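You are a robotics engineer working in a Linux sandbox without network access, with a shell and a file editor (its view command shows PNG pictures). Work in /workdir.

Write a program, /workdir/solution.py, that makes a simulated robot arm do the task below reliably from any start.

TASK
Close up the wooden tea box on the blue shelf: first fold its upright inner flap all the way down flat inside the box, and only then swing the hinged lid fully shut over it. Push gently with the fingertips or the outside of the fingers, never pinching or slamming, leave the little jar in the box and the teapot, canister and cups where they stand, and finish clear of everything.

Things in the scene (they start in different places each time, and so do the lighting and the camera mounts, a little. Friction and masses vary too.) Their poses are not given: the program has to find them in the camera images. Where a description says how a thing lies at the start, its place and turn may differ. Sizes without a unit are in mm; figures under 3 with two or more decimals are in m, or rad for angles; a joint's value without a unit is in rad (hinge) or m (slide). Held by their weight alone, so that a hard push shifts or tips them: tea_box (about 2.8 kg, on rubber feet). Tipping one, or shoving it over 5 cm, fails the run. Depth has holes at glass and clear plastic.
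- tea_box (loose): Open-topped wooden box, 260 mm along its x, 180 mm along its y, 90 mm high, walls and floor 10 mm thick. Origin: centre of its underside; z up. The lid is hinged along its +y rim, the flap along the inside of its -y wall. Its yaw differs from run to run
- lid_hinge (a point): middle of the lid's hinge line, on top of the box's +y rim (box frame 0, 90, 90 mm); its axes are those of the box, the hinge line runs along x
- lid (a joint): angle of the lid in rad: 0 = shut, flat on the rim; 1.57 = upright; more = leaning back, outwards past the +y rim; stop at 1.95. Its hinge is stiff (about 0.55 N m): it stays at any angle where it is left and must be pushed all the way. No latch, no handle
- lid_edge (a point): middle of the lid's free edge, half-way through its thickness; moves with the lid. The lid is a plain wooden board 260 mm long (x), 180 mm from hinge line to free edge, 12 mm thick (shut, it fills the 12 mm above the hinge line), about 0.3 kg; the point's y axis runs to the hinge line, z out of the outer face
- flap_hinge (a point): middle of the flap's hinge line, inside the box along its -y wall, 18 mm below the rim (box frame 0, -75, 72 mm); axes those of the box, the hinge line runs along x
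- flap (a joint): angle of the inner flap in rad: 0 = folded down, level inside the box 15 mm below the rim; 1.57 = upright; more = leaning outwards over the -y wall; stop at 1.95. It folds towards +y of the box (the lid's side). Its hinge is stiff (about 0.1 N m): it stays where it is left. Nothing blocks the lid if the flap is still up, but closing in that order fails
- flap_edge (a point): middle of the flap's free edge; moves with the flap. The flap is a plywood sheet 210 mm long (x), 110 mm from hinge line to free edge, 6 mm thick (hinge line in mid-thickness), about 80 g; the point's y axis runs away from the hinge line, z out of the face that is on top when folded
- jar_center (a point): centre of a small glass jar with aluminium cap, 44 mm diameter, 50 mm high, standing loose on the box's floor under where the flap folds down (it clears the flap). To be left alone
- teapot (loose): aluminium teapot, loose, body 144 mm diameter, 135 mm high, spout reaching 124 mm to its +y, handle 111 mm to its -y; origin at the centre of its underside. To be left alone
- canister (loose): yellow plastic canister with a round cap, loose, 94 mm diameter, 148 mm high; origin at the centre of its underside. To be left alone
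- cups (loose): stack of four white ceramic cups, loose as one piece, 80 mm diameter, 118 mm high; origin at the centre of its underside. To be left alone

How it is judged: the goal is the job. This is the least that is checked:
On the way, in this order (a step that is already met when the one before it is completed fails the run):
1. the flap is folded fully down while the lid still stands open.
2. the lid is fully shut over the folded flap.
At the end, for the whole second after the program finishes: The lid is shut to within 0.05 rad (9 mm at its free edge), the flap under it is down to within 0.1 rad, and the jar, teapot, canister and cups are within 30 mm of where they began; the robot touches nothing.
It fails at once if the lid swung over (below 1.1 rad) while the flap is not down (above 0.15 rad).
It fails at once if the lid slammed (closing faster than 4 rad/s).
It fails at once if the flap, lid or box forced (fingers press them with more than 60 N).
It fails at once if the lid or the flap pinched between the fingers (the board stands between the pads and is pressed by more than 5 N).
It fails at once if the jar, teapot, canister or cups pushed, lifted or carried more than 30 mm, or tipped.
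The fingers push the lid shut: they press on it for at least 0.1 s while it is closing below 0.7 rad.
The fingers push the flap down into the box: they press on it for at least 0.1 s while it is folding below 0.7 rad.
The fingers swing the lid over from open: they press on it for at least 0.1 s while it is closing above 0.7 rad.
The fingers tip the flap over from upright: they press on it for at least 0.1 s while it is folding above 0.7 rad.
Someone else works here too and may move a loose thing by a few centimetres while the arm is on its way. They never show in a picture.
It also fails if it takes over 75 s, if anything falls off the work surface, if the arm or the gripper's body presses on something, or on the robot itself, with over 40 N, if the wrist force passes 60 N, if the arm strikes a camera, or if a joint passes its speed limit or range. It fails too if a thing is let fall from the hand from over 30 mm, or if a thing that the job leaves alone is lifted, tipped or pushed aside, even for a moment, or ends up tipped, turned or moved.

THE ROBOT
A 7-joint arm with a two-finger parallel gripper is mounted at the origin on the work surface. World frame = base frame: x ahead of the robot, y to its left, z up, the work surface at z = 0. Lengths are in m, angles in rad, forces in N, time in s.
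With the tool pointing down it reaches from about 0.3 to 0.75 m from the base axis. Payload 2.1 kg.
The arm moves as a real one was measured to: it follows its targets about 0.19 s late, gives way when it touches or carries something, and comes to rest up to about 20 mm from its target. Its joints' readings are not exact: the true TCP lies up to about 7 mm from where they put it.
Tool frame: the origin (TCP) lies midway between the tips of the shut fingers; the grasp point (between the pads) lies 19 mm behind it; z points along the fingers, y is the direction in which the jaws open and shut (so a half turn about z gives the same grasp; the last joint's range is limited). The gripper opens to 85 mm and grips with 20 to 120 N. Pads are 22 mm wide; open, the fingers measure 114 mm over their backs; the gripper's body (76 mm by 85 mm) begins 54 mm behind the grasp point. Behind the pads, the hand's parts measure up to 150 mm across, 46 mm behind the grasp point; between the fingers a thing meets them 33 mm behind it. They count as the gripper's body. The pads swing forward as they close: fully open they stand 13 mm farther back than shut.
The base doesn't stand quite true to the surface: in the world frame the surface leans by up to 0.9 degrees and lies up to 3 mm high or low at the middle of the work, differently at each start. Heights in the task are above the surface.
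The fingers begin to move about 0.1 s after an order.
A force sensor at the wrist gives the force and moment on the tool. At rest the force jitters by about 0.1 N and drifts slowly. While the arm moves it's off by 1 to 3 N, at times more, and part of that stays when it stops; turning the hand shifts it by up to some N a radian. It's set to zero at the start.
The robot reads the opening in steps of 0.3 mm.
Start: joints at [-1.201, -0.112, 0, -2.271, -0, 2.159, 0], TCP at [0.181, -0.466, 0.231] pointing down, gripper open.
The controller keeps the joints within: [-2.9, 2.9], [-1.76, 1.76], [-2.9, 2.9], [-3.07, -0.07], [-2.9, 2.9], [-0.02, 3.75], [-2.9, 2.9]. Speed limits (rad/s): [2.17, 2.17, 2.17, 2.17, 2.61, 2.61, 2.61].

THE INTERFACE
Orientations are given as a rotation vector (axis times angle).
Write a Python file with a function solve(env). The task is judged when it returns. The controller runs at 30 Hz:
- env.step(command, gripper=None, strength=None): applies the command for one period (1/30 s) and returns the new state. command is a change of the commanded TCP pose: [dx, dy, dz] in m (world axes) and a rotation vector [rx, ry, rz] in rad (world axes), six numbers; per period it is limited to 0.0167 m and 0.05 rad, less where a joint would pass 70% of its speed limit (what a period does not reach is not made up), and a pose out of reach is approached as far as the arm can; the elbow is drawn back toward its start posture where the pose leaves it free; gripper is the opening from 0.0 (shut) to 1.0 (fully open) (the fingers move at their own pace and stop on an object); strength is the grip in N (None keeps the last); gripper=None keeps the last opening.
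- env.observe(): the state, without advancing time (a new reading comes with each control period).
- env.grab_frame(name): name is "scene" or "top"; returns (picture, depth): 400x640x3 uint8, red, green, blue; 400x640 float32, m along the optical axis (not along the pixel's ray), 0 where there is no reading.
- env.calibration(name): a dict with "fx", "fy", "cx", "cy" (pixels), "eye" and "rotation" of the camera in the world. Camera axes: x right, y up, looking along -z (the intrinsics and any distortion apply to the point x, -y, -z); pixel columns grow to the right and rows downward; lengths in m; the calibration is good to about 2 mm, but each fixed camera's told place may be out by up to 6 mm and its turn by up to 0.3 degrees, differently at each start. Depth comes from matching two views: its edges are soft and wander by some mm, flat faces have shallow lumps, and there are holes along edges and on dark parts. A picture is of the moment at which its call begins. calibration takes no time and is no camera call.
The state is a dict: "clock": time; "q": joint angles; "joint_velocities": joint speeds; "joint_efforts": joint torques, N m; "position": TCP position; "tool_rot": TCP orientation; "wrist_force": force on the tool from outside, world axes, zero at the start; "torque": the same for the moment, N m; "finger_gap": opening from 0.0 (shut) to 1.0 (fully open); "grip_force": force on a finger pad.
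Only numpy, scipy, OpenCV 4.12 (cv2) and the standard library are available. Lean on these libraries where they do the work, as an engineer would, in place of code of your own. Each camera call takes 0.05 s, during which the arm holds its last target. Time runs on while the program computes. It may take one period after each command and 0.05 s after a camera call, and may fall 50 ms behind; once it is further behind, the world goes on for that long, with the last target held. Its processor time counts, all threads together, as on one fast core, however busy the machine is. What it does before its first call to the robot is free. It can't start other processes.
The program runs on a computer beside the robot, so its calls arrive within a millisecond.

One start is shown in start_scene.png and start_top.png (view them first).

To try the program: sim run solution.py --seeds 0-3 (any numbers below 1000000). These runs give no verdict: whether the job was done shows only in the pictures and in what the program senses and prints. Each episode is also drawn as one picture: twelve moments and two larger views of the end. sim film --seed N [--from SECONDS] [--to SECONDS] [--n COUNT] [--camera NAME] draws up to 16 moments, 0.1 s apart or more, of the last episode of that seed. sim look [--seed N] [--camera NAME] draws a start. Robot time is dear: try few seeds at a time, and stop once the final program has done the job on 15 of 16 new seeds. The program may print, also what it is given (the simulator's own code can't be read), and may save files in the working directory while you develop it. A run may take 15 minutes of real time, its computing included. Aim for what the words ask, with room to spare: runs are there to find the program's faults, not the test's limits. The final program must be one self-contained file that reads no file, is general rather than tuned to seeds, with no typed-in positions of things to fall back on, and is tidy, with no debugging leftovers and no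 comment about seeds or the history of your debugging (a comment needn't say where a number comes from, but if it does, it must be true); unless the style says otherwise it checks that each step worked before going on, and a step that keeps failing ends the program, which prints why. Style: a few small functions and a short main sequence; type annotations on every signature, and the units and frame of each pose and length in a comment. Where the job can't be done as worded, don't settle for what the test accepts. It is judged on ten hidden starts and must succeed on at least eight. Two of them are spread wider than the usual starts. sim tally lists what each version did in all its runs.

View /workdir/start_scene.png

View /workdir/start_top.png

```bash
cd /workdir; ls -la; sim --help; sim run --help; sim look --help; sim film --help; nproc; python3 -c "import matplotlib; print(1)"
```

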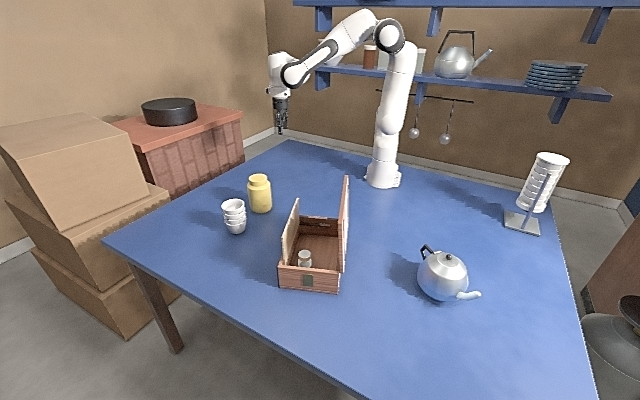

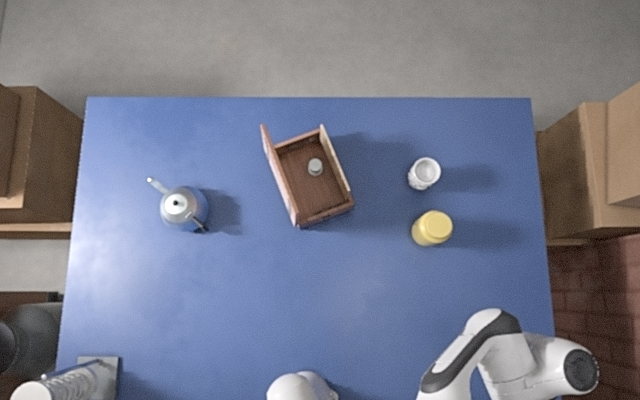

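```text
total 748
drwxr-xr-x  3 agent agent   4096 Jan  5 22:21 .
drwxr-xr-x 23 root  root    4096 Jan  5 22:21 ..
drwxr-xr-x  2 agent agent   4096 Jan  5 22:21 pics
-rw-r--r--  1 agent agent 389964 Jan  1  1970 start_scene.png
-rw-r--r--  1 agent agent 358467 Jan  1  1970 start_top.png
usage: sim [-h] {run,look,film,tally} ...

positional arguments:
  {run,look,film,tally}

options:
  -h, --help            show this help message and exit
usage: sim run [-h] [--seeds SEEDS] [--film] program

positional arguments:
  program

options:
  -h, --help     show this help message and exit
  --seeds SEEDS
  --film
usage: sim look [-h] [--seed SEED] [--camera CAMERA]

options:
  -h, --help       show this help message and exit
  --seed SEED
  --camera CAMERA
usage: sim film [-h] [--seed SEED] [--from START] [--to STOP] [--n N]
                [--camera CAMERA]

options:
  -h, --help       show this help message and exit
  --seed SEED
  --from START
  --to STOP
  --n N
  --camera CAMERA
4
Traceback (most recent call last):
  File "<string>", line 1, in <module>
    import matplotlib; print(1)
    ^^^^^^^^^^^^^^^^^
ModuleNotFoundError: No module named 'matplotlib'
```

```bash
cd /workdir; mkdir -p data; cat > cap.py <<'E'
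import numpy as np, pickle, time
def solve(env):
    d={}
    for n in ("scene","top"):
        d[n]=dict(cal=env.calibration(n),fr=[env.grab_frame(n) for _ in range(3)])
    d['s']=env.observe()
    print(d['s']); print(d['scene']['cal'],d['top']['cal'])
    k="%.5f"%d['top']['cal']['eye'][0]
    print("KEY",k)
    pickle.dump(d,open(f"data/cap_{k}.pkl","wb"))
E
time sim run cap.py --seeds 0-7; ls data pics
```

```text
seed 0: ran (1.6 s)
  peaks (forces smoothed over 0.04 s; joint_speed as a share of its limit): {'wrist_N': 0.05, 'joint_speed': 0.0}
  printed:
    {'clock': 0.3, 'q': array([-1.20100246e+00, -1.07241419e-01, -1.23117904e-06, -2.27005808e+00,
            2.24877575e-06,  2.15917323e+00, -6.73560351e-09]), 'joint_velocities': array([ 1.56886306e-03,  5.94174256e-04, -7.63619978e-04, -2.38610326e-03,
           -5.65565686e-04,  9.49772629e-05, -1.56056399e-04]), 'joint_efforts': array([ -0.04829771, -26.50713395,  -0.18927031,  22.80577562,
             0.58302117,   2.55328529,  -0.08150065]), 'position': array([ 0.1806636 , -0.46607756,  0.22946922]), 'tool_rot': array([-2.59027381,  1.77401301,  0.00471697]), 'wrist_force': array([-0.07104368, -0.0282917 , -0.07826073]), 'torque': array([-0.00459147,  0.00256531, -0.00264391]), 'grip_force': 0.0, 'finger_gap': 0.9991803278688525}
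    {'fx': 282.24765689083097, 'fy': 282.24765689083097, 'cx': 324.69713606541944, 'cy': 195.5109753045084, 'eye': array([1.25002192, 0.34645919, 0.70926429]), 'rotation': array([0.61870667, 0.99071111, 1.86718782])} {'fx': 418.2686897004545, 'fy': 418.2686897004545, 'cx': 315.06352046560806, 'cy': 209.2405717222002, 'eye': array([ 0.29807342, -0.04819134,  1.29100597]), 'rotation': array([ 0.17063899, -0.15830441, -1.59111467])}
    KEY 0.29807
seed 1: ran (1.6 s)
  peaks (forces smoothed over 0.04 s; joint_speed as a share of its limit): {'wrist_N': 0.06, 'joint_speed': 0.0}
  printed:
    {'clock': 0.3, 'q': array([-1.20099962e+00, -1.07251558e-01, -3.78841453e-07, -2.27006189e+00,
           -8.83449367e-07,  2.15917285e+00, -1.61023845e-06]), 'joint_velocities': array([-5.15516216e-05,  3.86394255e-06, -2.30218890e-04,  1.30430944e-03,
           -9.58983982e-04,  1.31957875e-03,  8.36446155e-04]), 'joint_efforts': array([  0.30664843, -26.62945917,   0.23148762,  22.71221935,
             0.59004628,   2.52620024,  -0.09038198]), 'position': array([ 0.18066453, -0.46607647,  0.22947253]), 'tool_rot': array([-2.59028467,  1.77400705,  0.00471168]), 'wrist_force': array([-0.13988487, -0.08006417,  0.00270188]), 'torque': array([ 0.00228326, -0.00205978, -0.0029316 ]), 'grip_force': 0.0, 'finger_gap': 0.9991803278688525}
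    {'fx': 282.24765689083097, 'fy': 282.24765689083097, 'cx': 324.69713606541944, 'cy': 195.5109753045084, 'eye': array([1.26082246, 0.33149634, 0.65575051]), 'rotation': array([0.65053931, 1.01034315, 1.82123157])} {'fx': 418.2686897004545, 'fy': 418.2686897004545, 'cx': 315.06352046560806, 'cy': 209.2405717222002, 'eye': array([ 0.29652108, -0.02576211,  1.31228133]), 'rotation': array([ 0.16475725, -0.15831041, -1.60570064])}
    KEY 0.29652
seed 2: ran (1.6 s)
  peaks (forces smoothed over 0.04 s; joint_speed as a share of its limit): {'wrist_N': 0.04, 'joint_speed': 0.0}
  printed:
    {'clock': 0.3, 'q': array([-1.20100022e+00, -1.07239722e-01, -1.19579627e-06, -2.27005961e+00,
            1.13475213e-06,  2.15917069e+00,  3.12899570e-07]), 'joint_velocities': array([-0.00033223, -0.00046285, -0.00102845,  0.00148678, -0.0017455 ,
           -0.00010476, -0.00039702]), 'joint_efforts': array([ -0.17847277, -26.49530707,  -0.29295186,  22.79698414,
             0.58469234,   2.53557729,  -0.11024083]), 'position': array([ 0.18066391, -0.46607578,  0.22946746]), 'tool_rot': array([-2.59027403,  1.77400826,  0.00472528]), 'wrist_force': array([ 0.08348212, -0.12912175,  0.04369519]), 'torque': array([ 1.59610900e-03, -1.41473418e-03, -3.82075224e-05]), 'grip_force': 0.0, 'finger_gap': 0.9991803278688525}
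    {'fx': 282.24765689083097, 'fy': 282.24765689083097, 'cx': 324.69713606541944, 'cy': 195.5109753045084, 'eye': array([1.26731175, 0.35132287, 0.69473954]), 'rotation': array([0.5965281 , 1.0140037 , 1.85100636])} {'fx': 418.2686897004545, 'fy': 418.2686897004545, 'cx': 315.06352046560806, 'cy': 209.2405717222002, 'eye': array([ 0.28819406, -0.02356173,  1.31365894]), 'rotation': array([ 0.16926475, -0.17431777, -1.66961445])}
    KEY 0.28819
seed 3: ran (1.6 s)
  peaks (forces smoothed over 0.04 s; joint_speed as a share of its limit): {'wrist_N': 0.05, 'joint_speed': 0.0}
  printed:
    {'clock': 0.3, 'q': array([-1.20099758e+00, -1.07257784e-01, -1.64084001e-06, -2.27006157e+00,
            3.16435740e-06,  2.15917346e+00,  6.53984246e-07]), 'joint_velocities': array([ 0.00070413, -0.00081621, -0.00058323, -0.00246443, -0.00013264,
           -0.00095568,  0.00056136]), 'joint_efforts': array([ -0.39040328, -26.74362803,  -0.54760354,  22.68977096,
             0.57164566,   2.52567209,  -0.07369648]), 'position': array([ 0.18066594, -0.46607694,  0.22947585]), 'tool_rot': array([-2.59028233,  1.77401256,  0.0046993 ]), 'wrist_force': array([-0.04775873,  0.08022414, -0.07776018]), 'torque': array([-0.00185117, -0.0062495 ,  0.00103347]), 'grip_force': 0.0, 'finger_gap': 0.9991803278688525}
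    {'fx': 282.24765689083097, 'fy': 282.24765689083097, 'cx': 324.69713606541944, 'cy': 195.5109753045084, 'eye': array([1.25801042, 0.34008203, 0.70087061]), 'rotation': array([0.5946365 , 0.9954448 , 1.84902453])} {'fx': 418.2686897004545, 'fy': 418.2686897004545, 'cx': 315.06352046560806, 'cy': 209.2405717222002, 'eye': array([ 0.28514704, -0.03235156,  1.30983964]), 'rotation': array([ 0.16392017, -0.14469595, -1.54314325])}
    KEY 0.28515
seed 4: ran (1.6 s)
  peaks (forces smoothed over 0.04 s; joint_speed as a share of its limit): {'wrist_N': 0.08, 'joint_speed': 0.0}
  printed:
    {'clock': 0.3, 'q': array([-1.20099976e+00, -1.07254431e-01, -6.27753460e-07, -2.27006254e+00,
            3.88583943e-07,  2.15917413e+00, -7.42357929e-07]), 'joint_velocities': array([-2.94832336e-04,  1.83963299e-04,  4.21926038e-04,  7.00198310e-08,
           -1.80307507e-04,  2.71316889e-04,  8.18823147e-06]), 'joint_efforts': array([  0.22671315, -26.69697712,   0.15501397,  22.72415557,
             0.57444227,   2.53108796,  -0.09433804]), 'position': array([ 0.1806647 , -0.46607681,  0.22947379]), 'tool_rot': array([-2.59028383,  1.77401022,  0.00470618]), 'wrist_force': array([ 0.11883979, -0.17716987, -0.03725683]), 'torque': array([-0.00041227,  0.00190563,  0.00015004]), 'grip_force': 0.0, 'finger_gap': 0.9991803278688525}
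    {'fx': 282.24765689083097, 'fy': 282.24765689083097, 'cx': 324.69713606541944, 'cy': 195.5109753045084, 'eye': array([1.27200529, 0.36999043, 0.68569875]), 'rotation': array([0.63330332, 1.03288207, 1.81953544])} {'fx': 418.2686897004545, 'fy': 418.2686897004545, 'cx': 315.06352046560806, 'cy': 209.2405717222002, 'eye': array([ 0.29288602, -0.03646126,  1.3179607 ]), 'rotation': array([ 0.1651884 , -0.15971234, -1.47677886])}
    KEY 0.29289
seed 5: ran (1.6 s)
  peaks (forces smoothed over 0.04 s; joint_speed as a share of its limit): {'wrist_N': 0.07, 'joint_speed': 0.0}
  printed:
    {'clock': 0.3, 'q': array([-1.20099740e+00, -1.07232107e-01,  1.99861262e-06, -2.27005782e+00,
            6.85202359e-07,  2.15917279e+00, -7.05999600e-07]), 'joint_velocities': array([ 0.00037187, -0.00013725,  0.00057157,  0.0014919 ,  0.00102834,
            0.00143244,  0.00072155]), 'joint_efforts': array([ -0.14006789, -26.39454754,  -0.24317494,  22.81770751,
             0.59070597,   2.58727045,  -0.07435793]), 'position': array([ 0.1806668 , -0.46607527,  0.22946464]), 'tool_rot': array([-2.59027922,  1.77399799,  0.00473074]), 'wrist_force': array([ 0.06098142,  0.01691771, -0.05626525]), 'torque': array([ 0.00252657, -0.00121188, -0.00298101]), 'grip_force': 0.0, 'finger_gap': 0.9991803278688525}
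    {'fx': 282.24765689083097, 'fy': 282.24765689083097, 'cx': 324.69713606541944, 'cy': 195.5109753045084, 'eye': array([1.25635516, 0.33125417, 0.69312119]), 'rotation': array([0.6365929 , 1.0031679 , 1.88050281])} {'fx': 418.2686897004545, 'fy': 418.2686897004545, 'cx': 315.06352046560806, 'cy': 209.2405717222002, 'eye': array([ 0.2905467 , -0.03175475,  1.29977684]), 'rotation': array([ 0.16699707, -0.15975866, -1.67378737])}
    KEY 0.29055
seed 6: ran (1.6 s)
  peaks (forces smoothed over 0.04 s; joint_speed as a share of its limit): {'wrist_N': 0.05, 'joint_speed': 0.0}
  printed:
    {'clock': 0.3, 'q': array([-1.20099947e+00, -1.07245261e-01,  2.63407923e-06, -2.27005955e+00,
            1.64665461e-07,  2.15917137e+00, -3.85905245e-07]), 'joint_velocities': array([ 1.01134993e-03, -7.15344649e-04,  4.15940747e-05,  6.22513113e-04,
            1.21943234e-03, -1.79762177e-03,  4.37110137e-04]), 'joint_efforts': array([  0.22677783, -26.57019399,   0.14778639,  22.78204357,
             0.58100346,   2.55155871,  -0.07417367]), 'position': array([ 0.18066611, -0.46607578,  0.22947031]), 'tool_rot': array([-2.59028294,  1.77400333,  0.00471823]), 'wrist_force': array([-0.24338442, -0.3541517 , -0.02731998]), 'torque': array([-0.00440803,  0.00060356, -0.00142944]), 'grip_force': 0.0, 'finger_gap': 0.9991803278688525}
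    {'fx': 282.24765689083097, 'fy': 282.24765689083097, 'cx': 324.69713606541944, 'cy': 195.5109753045084, 'eye': array([1.25892145, 0.34475735, 0.69176734]), 'rotation': array([0.62796109, 1.00054717, 1.84224757])} {'fx': 418.2686897004545, 'fy': 418.2686897004545, 'cx': 315.06352046560806, 'cy': 209.2405717222002, 'eye': array([ 0.33130698, -0.0444005 ,  1.30744761]), 'rotation': array([ 0.14304236, -0.1427979 , -1.55340847])}
    KEY 0.33131
seed 7: ran (1.6 s)
  peaks (forces smoothed over 0.04 s; joint_speed as a share of its limit): {'wrist_N': 0.05, 'joint_speed': 0.0}
  printed:
    {'clock': 0.3, 'q': array([-1.20100103e+00, -1.07240361e-01,  4.74452200e-07, -2.27005892e+00,
           -2.73159769e-06,  2.15917267e+00, -3.99851501e-07]), 'joint_velocities': array([-9.53323198e-04,  1.34382029e-03,  1.65398480e-03, -8.22433797e-04,
           -1.09106986e-03,  1.80285775e-04,  3.69048473e-05]), 'joint_efforts': array([ -0.26915433, -26.48512446,  -0.41924247,  22.80582412,
             0.57504018,   2.54753018,  -0.09339545]), 'position': array([ 0.18066396, -0.46607675,  0.22946827]), 'tool_rot': array([-2.59028118,  1.77400608,  0.004724  ]), 'wrist_force': array([-0.05582867, -0.10501757,  0.08904393]), 'torque': array([ 0.00404971, -0.00547372, -0.00023355]), 'grip_force': 0.0, 'finger_gap': 0.9991803278688525}
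    {'fx': 282.24765689083097, 'fy': 282.24765689083097, 'cx': 324.69713606541944, 'cy': 195.5109753045084, 'eye': array([1.23936399, 0.32701963, 0.67539129]), 'rotation': array([0.60544533, 1.01502023, 1.83455916])} {'fx': 418.2686897004545, 'fy': 418.2686897004545, 'cx': 315.06352046560806, 'cy': 209.2405717222002, 'eye': array([ 0.26794164, -0.05201942,  1.29289929]), 'rotation': array([ 0.19099386, -0.16510362, -1.45569743])}
    KEY 0.26794
8 run
data:
cap_0.26794.pkl
cap_0.28515.pkl
cap_0.28819.pkl
cap_0.29055.pkl
cap_0.29289.pkl
cap_0.29652.pkl
cap_0.29807.pkl
cap_0.33131.pkl

pics:

real	0m8.616s
user	0m0.024s
sys	0m0.000s
```

```bash
cd /workdir; i=0; for k in 0.29807 0.29652 0.28819 0.28515 0.29289 0.29055 0.33131 0.26794; do mv data/cap_$k.pkl data/s$i.pkl; i=$((i+1)); done
cat > v1.py <<'E'
import numpy as np, pickle, cv2
D=[pickle.load(open(f"data/s{i}.pkl","rb")) for i in range(8)]
t=[d['top']['fr'][0][0][60:330,100:540] for d in D]
s=[d['scene']['fr'][0][0][110:380,100:540] for d in D]
im=np.vstack([np.hstack(t[:4]),np.hstack(s[:4]),np.hstack(t[4:]),np.hstack(s[4:])])
cv2.imwrite("pics/a.png",im[...,::-1])
from scipy.spatial.transform import Rotation as R
def cloud(c,dep):
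    v,u=np.indices(dep.shape)
    p=np.stack([(u-c['cx'])/c['fx']*dep,-(v-c['cy'])/c['fy']*dep,-dep],-1)
    return p@R.from_rotvec(c['rotation']).as_matrix().T+c['eye']
rows=[]
for d in D[:2]:
  r=[]
  for n,sl in (('top',np.s_[90:270,220:400]),('scene',np.s_[150:330,230:410])):
    im,dep=d[n]['fr'][0]; P=cloud(d[n]['cal'],dep)
    h=cv2.applyColorMap(np.clip((P[...,2]+.02)/.32*255,0,255).astype('u1'),cv2.COLORMAP_TURBO); h[dep==0]=0
    r+=[cv2.resize(x[sl],None,fx=2.6,fy=2.6,interpolation=cv2.INTER_NEAREST) for x in (im[...,::-1],h)]
  rows.append(np.hstack(r))
cv2.imwrite("pics/b.png",np.vstack(rows))
E
python3 v1.py
```

View /workdir/pics/a.png

View /workdir/pics/b.png

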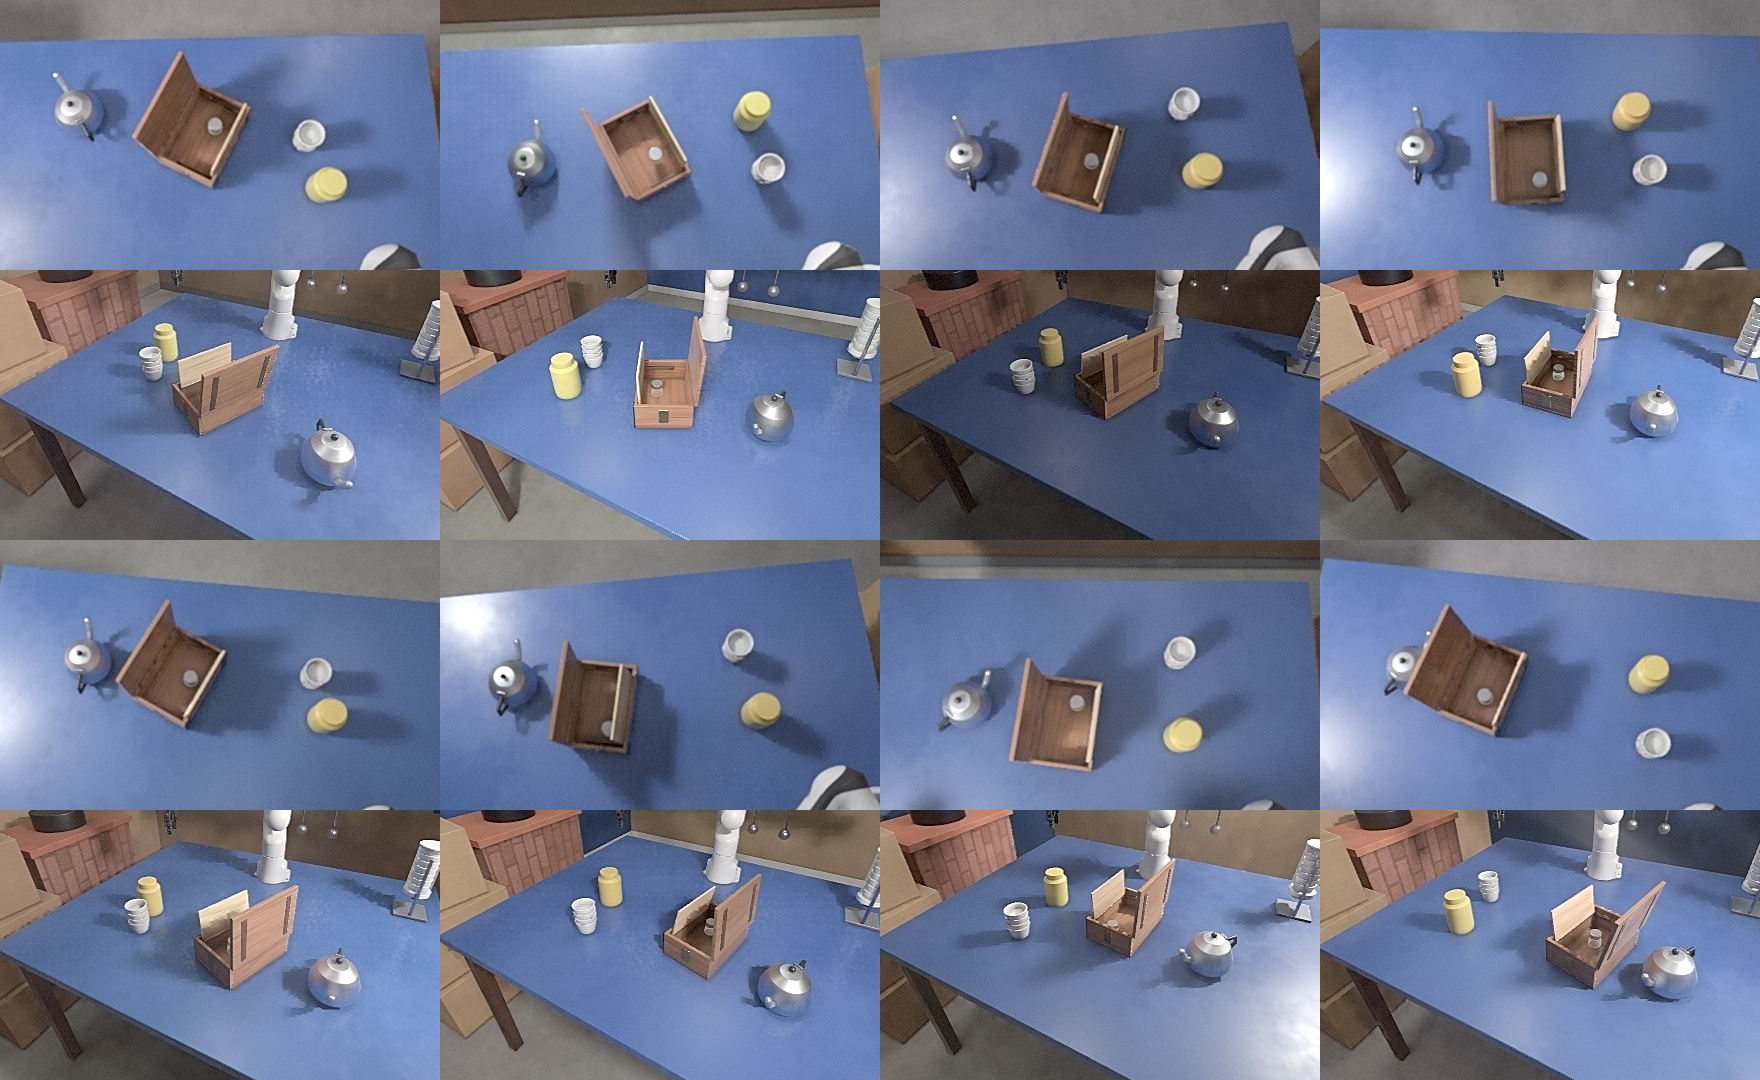

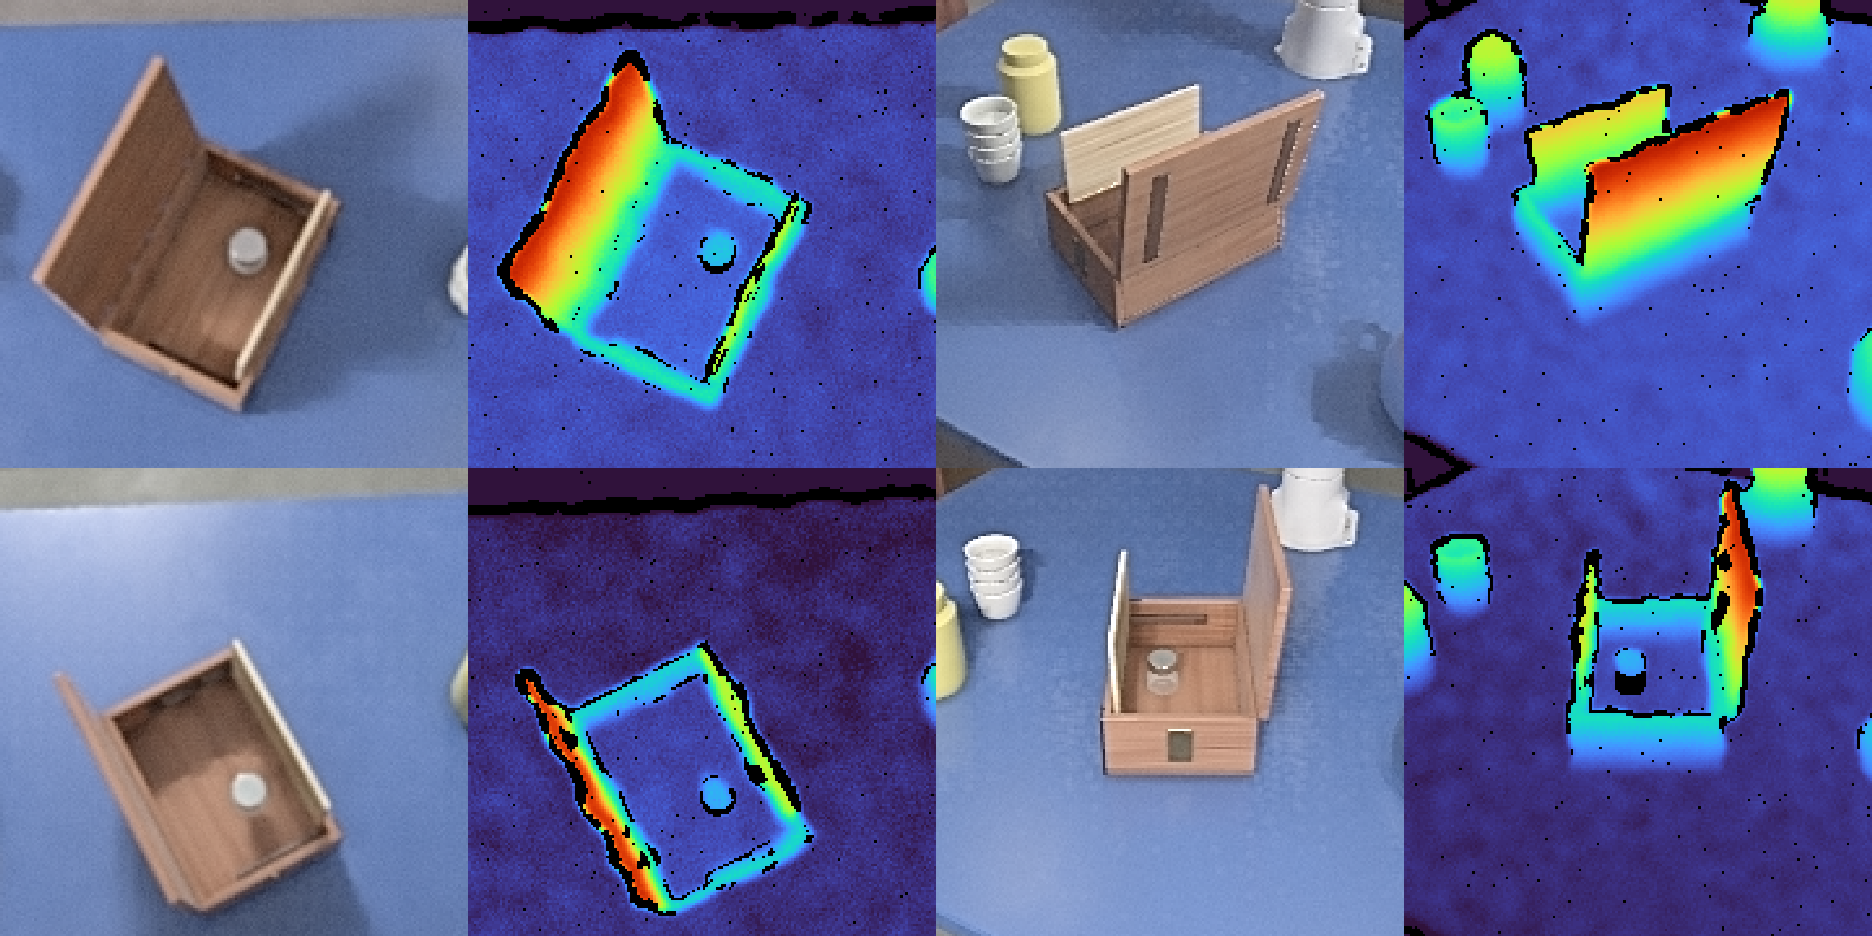

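```bash
cd /workdir; cat > per.py <<'E'
import numpy as np, pickle, cv2, time, sys
from scipy.spatial.transform import Rotation as R
from scipy.optimize import least_squares
from scipy import ndimage
def cloud(c,dep):
    v,u=np.indices(dep.shape)
    p=np.stack([(u-c['cx'])/c['fx']*dep,-(v-c['cy'])/c['fy']*dep,-dep],-1)
    return p@R.from_rotvec(c['rotation']).as_matrix().T+c['eye']
def view(c,im,dep):
    P=cloud(c,dep); ok=(dep>0)&(P[...,0]>.2)&(np.hypot(P[...,0],P[...,1])<.95)&(abs(P[...,1])<.55)&(P[...,2]>-.05)&(P[...,2]<.32)
    P=P[ok]; C=im[ok].astype(float)
    T=P[(C[:,2]>1.2*C[:,0])&(P[:,2]<.05)][::10]
    A=np.c_[T[:,:2],np.ones(len(T))]
    pl=least_squares(lambda k:A@k-T[:,2],np.zeros(3),loss='cauchy',f_scale=.003).x
    P[:,2]-=P[:,:2]@pl[:2]+pl[2]
    w=(C[:,0]>1.12*C[:,2])&(P[:,2]>.02)
    return P[w],pl,np.std(A@pl-T[:,2])
def slab(p,c,h):
    d=abs(p-c)-h
    return np.linalg.norm(np.maximum(d,0),axis=1)+np.minimum(d.max(1),0)
def sdf(s,P):
    p=(P-[s[0],s[1],0])@R.from_euler('z',s[2]).as_matrix()
    body=np.maximum(slab(p,[0,0,.045],[.13,.09,.045]),-slab(p,[0,0,.11],[.12,.08,.1]))
    lid=slab((p-[0,.09,.09])@R.from_euler('x',-s[3]).as_matrix(),[0,-.09,.006],[.13,.09,.006])
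    fl=slab((p-[0,-.075,.072])@R.from_euler('x',s[4]).as_matrix(),[0,.055,0],[.105,.055,.003])
    return np.minimum(body,np.minimum(lid,fl))
def fit(P):
    ij=((P[:,:2]-P[:,:2].min(0))/.01).astype(int); g=np.zeros(ij.max(0)+1,int); np.add.at(g,tuple(ij.T),1)
    lab=ndimage.label(g>1,np.ones((3,3)))[0][tuple(ij.T)]
    k=lab==np.bincount(lab)[1:].argmax()+1
    P=P[k]
    c,sz,a=cv2.minAreaRect(P[P[:,2]<.1,:2].astype('f4'))
    Q=P[::len(P)//1200]
    cost=lambda s:np.minimum(abs(sdf(s,Q)),.02).mean()
    s=min(([*c,np.radians(a+90*i),l,1.57] for i in range(4) for l in (1.5,1.7,1.9)),key=cost)
    s[4]=min(np.arange(0,2,.1),key=lambda f:cost([*s[:4],f]))
    s=least_squares(sdf,s,args=(Q,),loss='cauchy',f_scale=.004).x
    s[2]=(s[2]+np.pi)%(2*np.pi)-np.pi
    return s,k
if __name__=="__main__":
  np.set_printoptions(precision=4,suppress=True,linewidth=150)
  ims=[]
  for i in range(8):
    d=pickle.load(open(f"data/s{i}.pkl","rb")); t=time.time()
    V=[view(d[n]['cal'],*d[n]['fr'][0]) for n in ('top','scene')]
    P=np.vstack([v[0] for v in V]); s,k=fit(P)
    print(i,s,k.sum(),'t',round(time.time()-t,2))
    im=np.zeros((660,440,3),'u1')
    for v,kk,col in zip(V,np.split(k,[len(V[0][0])]),((0,255,0),(0,128,255))):
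        Q=v[0][kk]; s1=least_squares(sdf,s,args=(Q,),loss='cauchy',f_scale=.004).x
        print('    ',s1-s,len(Q),'inl',(abs(sdf(s,Q))<.008).mean().round(2),'plane',v[1],'z@box',round(v[1]@[s[0],s[1],1],4))
        p=(Q-[s[0],s[1],0])@R.from_euler('z',s[2]).as_matrix()
        im[np.clip((330-p[:,2]*1100).astype(int),0,659),np.clip((200+p[:,1]*1100).astype(int),0,439)]=col
        im[np.clip((495-p[:,0]*1100).astype(int),0,659),np.clip((200+p[:,1]*1100).astype(int),0,439)]=col
    ims.append(im)
  cv2.imwrite('pics/a.png',np.vstack([np.hstack(ims[:4]),np.hstack(ims[4:])]))
E
python3 per.py
```

View /workdir/pics/a.png

```text
0 [ 0.5963 -0.012  -0.4842  1.7516  1.5594] 10116 t 0.09
     [ 0.0072 -0.0015 -0.007   0.0084  0.0595] 4889 inl 0.92 plane [-0.0012  0.0098  0.0047] z@box 0.0038
     [-0.0012 -0.0003 -0.0023 -0.0045  0.0062] 5227 inl 0.97 plane [-0.0051  0.0122  0.0112] z@box 0.008
1 [ 0.5642 -0.0022  0.4593  1.6379  1.4681] 5258 t 0.1
     [-0.0048  0.0085  0.0031  0.0174  0.0874] 2381 inl 0.84 plane [-0.0138  0.0045 -0.0001] z@box -0.0079
     [ 0.      0.0003  0.0047 -0.01    0.0792] 2877 inl 0.94 plane [-0.0118  0.0024  0.0007] z@box -0.0059
2 [ 0.5191 -0.0031 -0.4094  1.5014  1.4825] 7584 t 0.06
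     [ 0.0063 -0.0042  0.0018  0.0159 -0.0088] 2879 inl 0.9 plane [ 0.0059  0.0105 -0.0016] z@box 0.0014
     [-0.0013  0.0006 -0.     -0.0015  0.0014] 4705 inl 0.97 plane [ 0.0025  0.016  -0.0064] z@box -0.0051
3 [0.5041 0.0032 0.093  1.5458 1.6746] 5347 t 0.06
     [-0.0071 -0.0057 -0.0213  0.0336 -0.0148] 2529 inl 0.88 plane [ 0.0131  0.0012 -0.0066] z@box 0.0
     [ 0.001   0.0024 -0.0057 -0.0167  0.0192] 2818 inl 0.97 plane [ 0.0164  0.0018 -0.0091] z@box -0.0009
4 [ 0.5936  0.0921 -0.412   1.5703  1.7201] 9120 t 0.07
     [-0.0059 -0.0025  0.0028  0.0177  0.0219] 3673 inl 0.89 plane [-0.0114 -0.0028  0.0067] z@box -0.0004
     [ 0.0009  0.0014 -0.0044 -0.0057  0.0113] 5447 inl 0.98 plane [-0.012  -0.0018  0.0157] z@box 0.0084
5 [ 0.5154  0.1213 -0.2182  1.5037  1.3365] 7993 t 0.07
     [-0.0018  0.0015 -0.0022  0.0109  0.0066] 3959 inl 0.94 plane [-0.0009  0.013  -0.0038] z@box -0.0027
     [-0.0001 -0.0012  0.0047  0.0003  0.0384] 4034 inl 0.97 plane [-0.0024  0.0108  0.0014] z@box 0.0015
6 [ 0.4623  0.0401 -0.1163  1.608   1.6413] 6987 t 0.06
     [-0.0032 -0.0018  0.0021  0.0047  0.0169] 3375 inl 0.91 plane [-0.0093 -0.0017  0.0059] z@box 0.0015
     [ 0.0007  0.0016 -0.0116  0.0053  0.0157] 3612 inl 0.95 plane [-0.0087  0.0032  0.007 ] z@box 0.0031
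7 [ 0.5497  0.1443 -0.2773  1.7645  1.7371] 8950 t 0.07
     [ 0.0064 -0.0023 -0.0044 -0.0016  0.1318] 5088 inl 0.93 plane [ 0.0091  0.0112 -0.0139] z@box -0.0072
     [ 0.      0.0004 -0.0016  0.0089  0.0015] 3862 inl 0.95 plane [ 0.003   0.0129 -0.0002] z@box 0.0033
```

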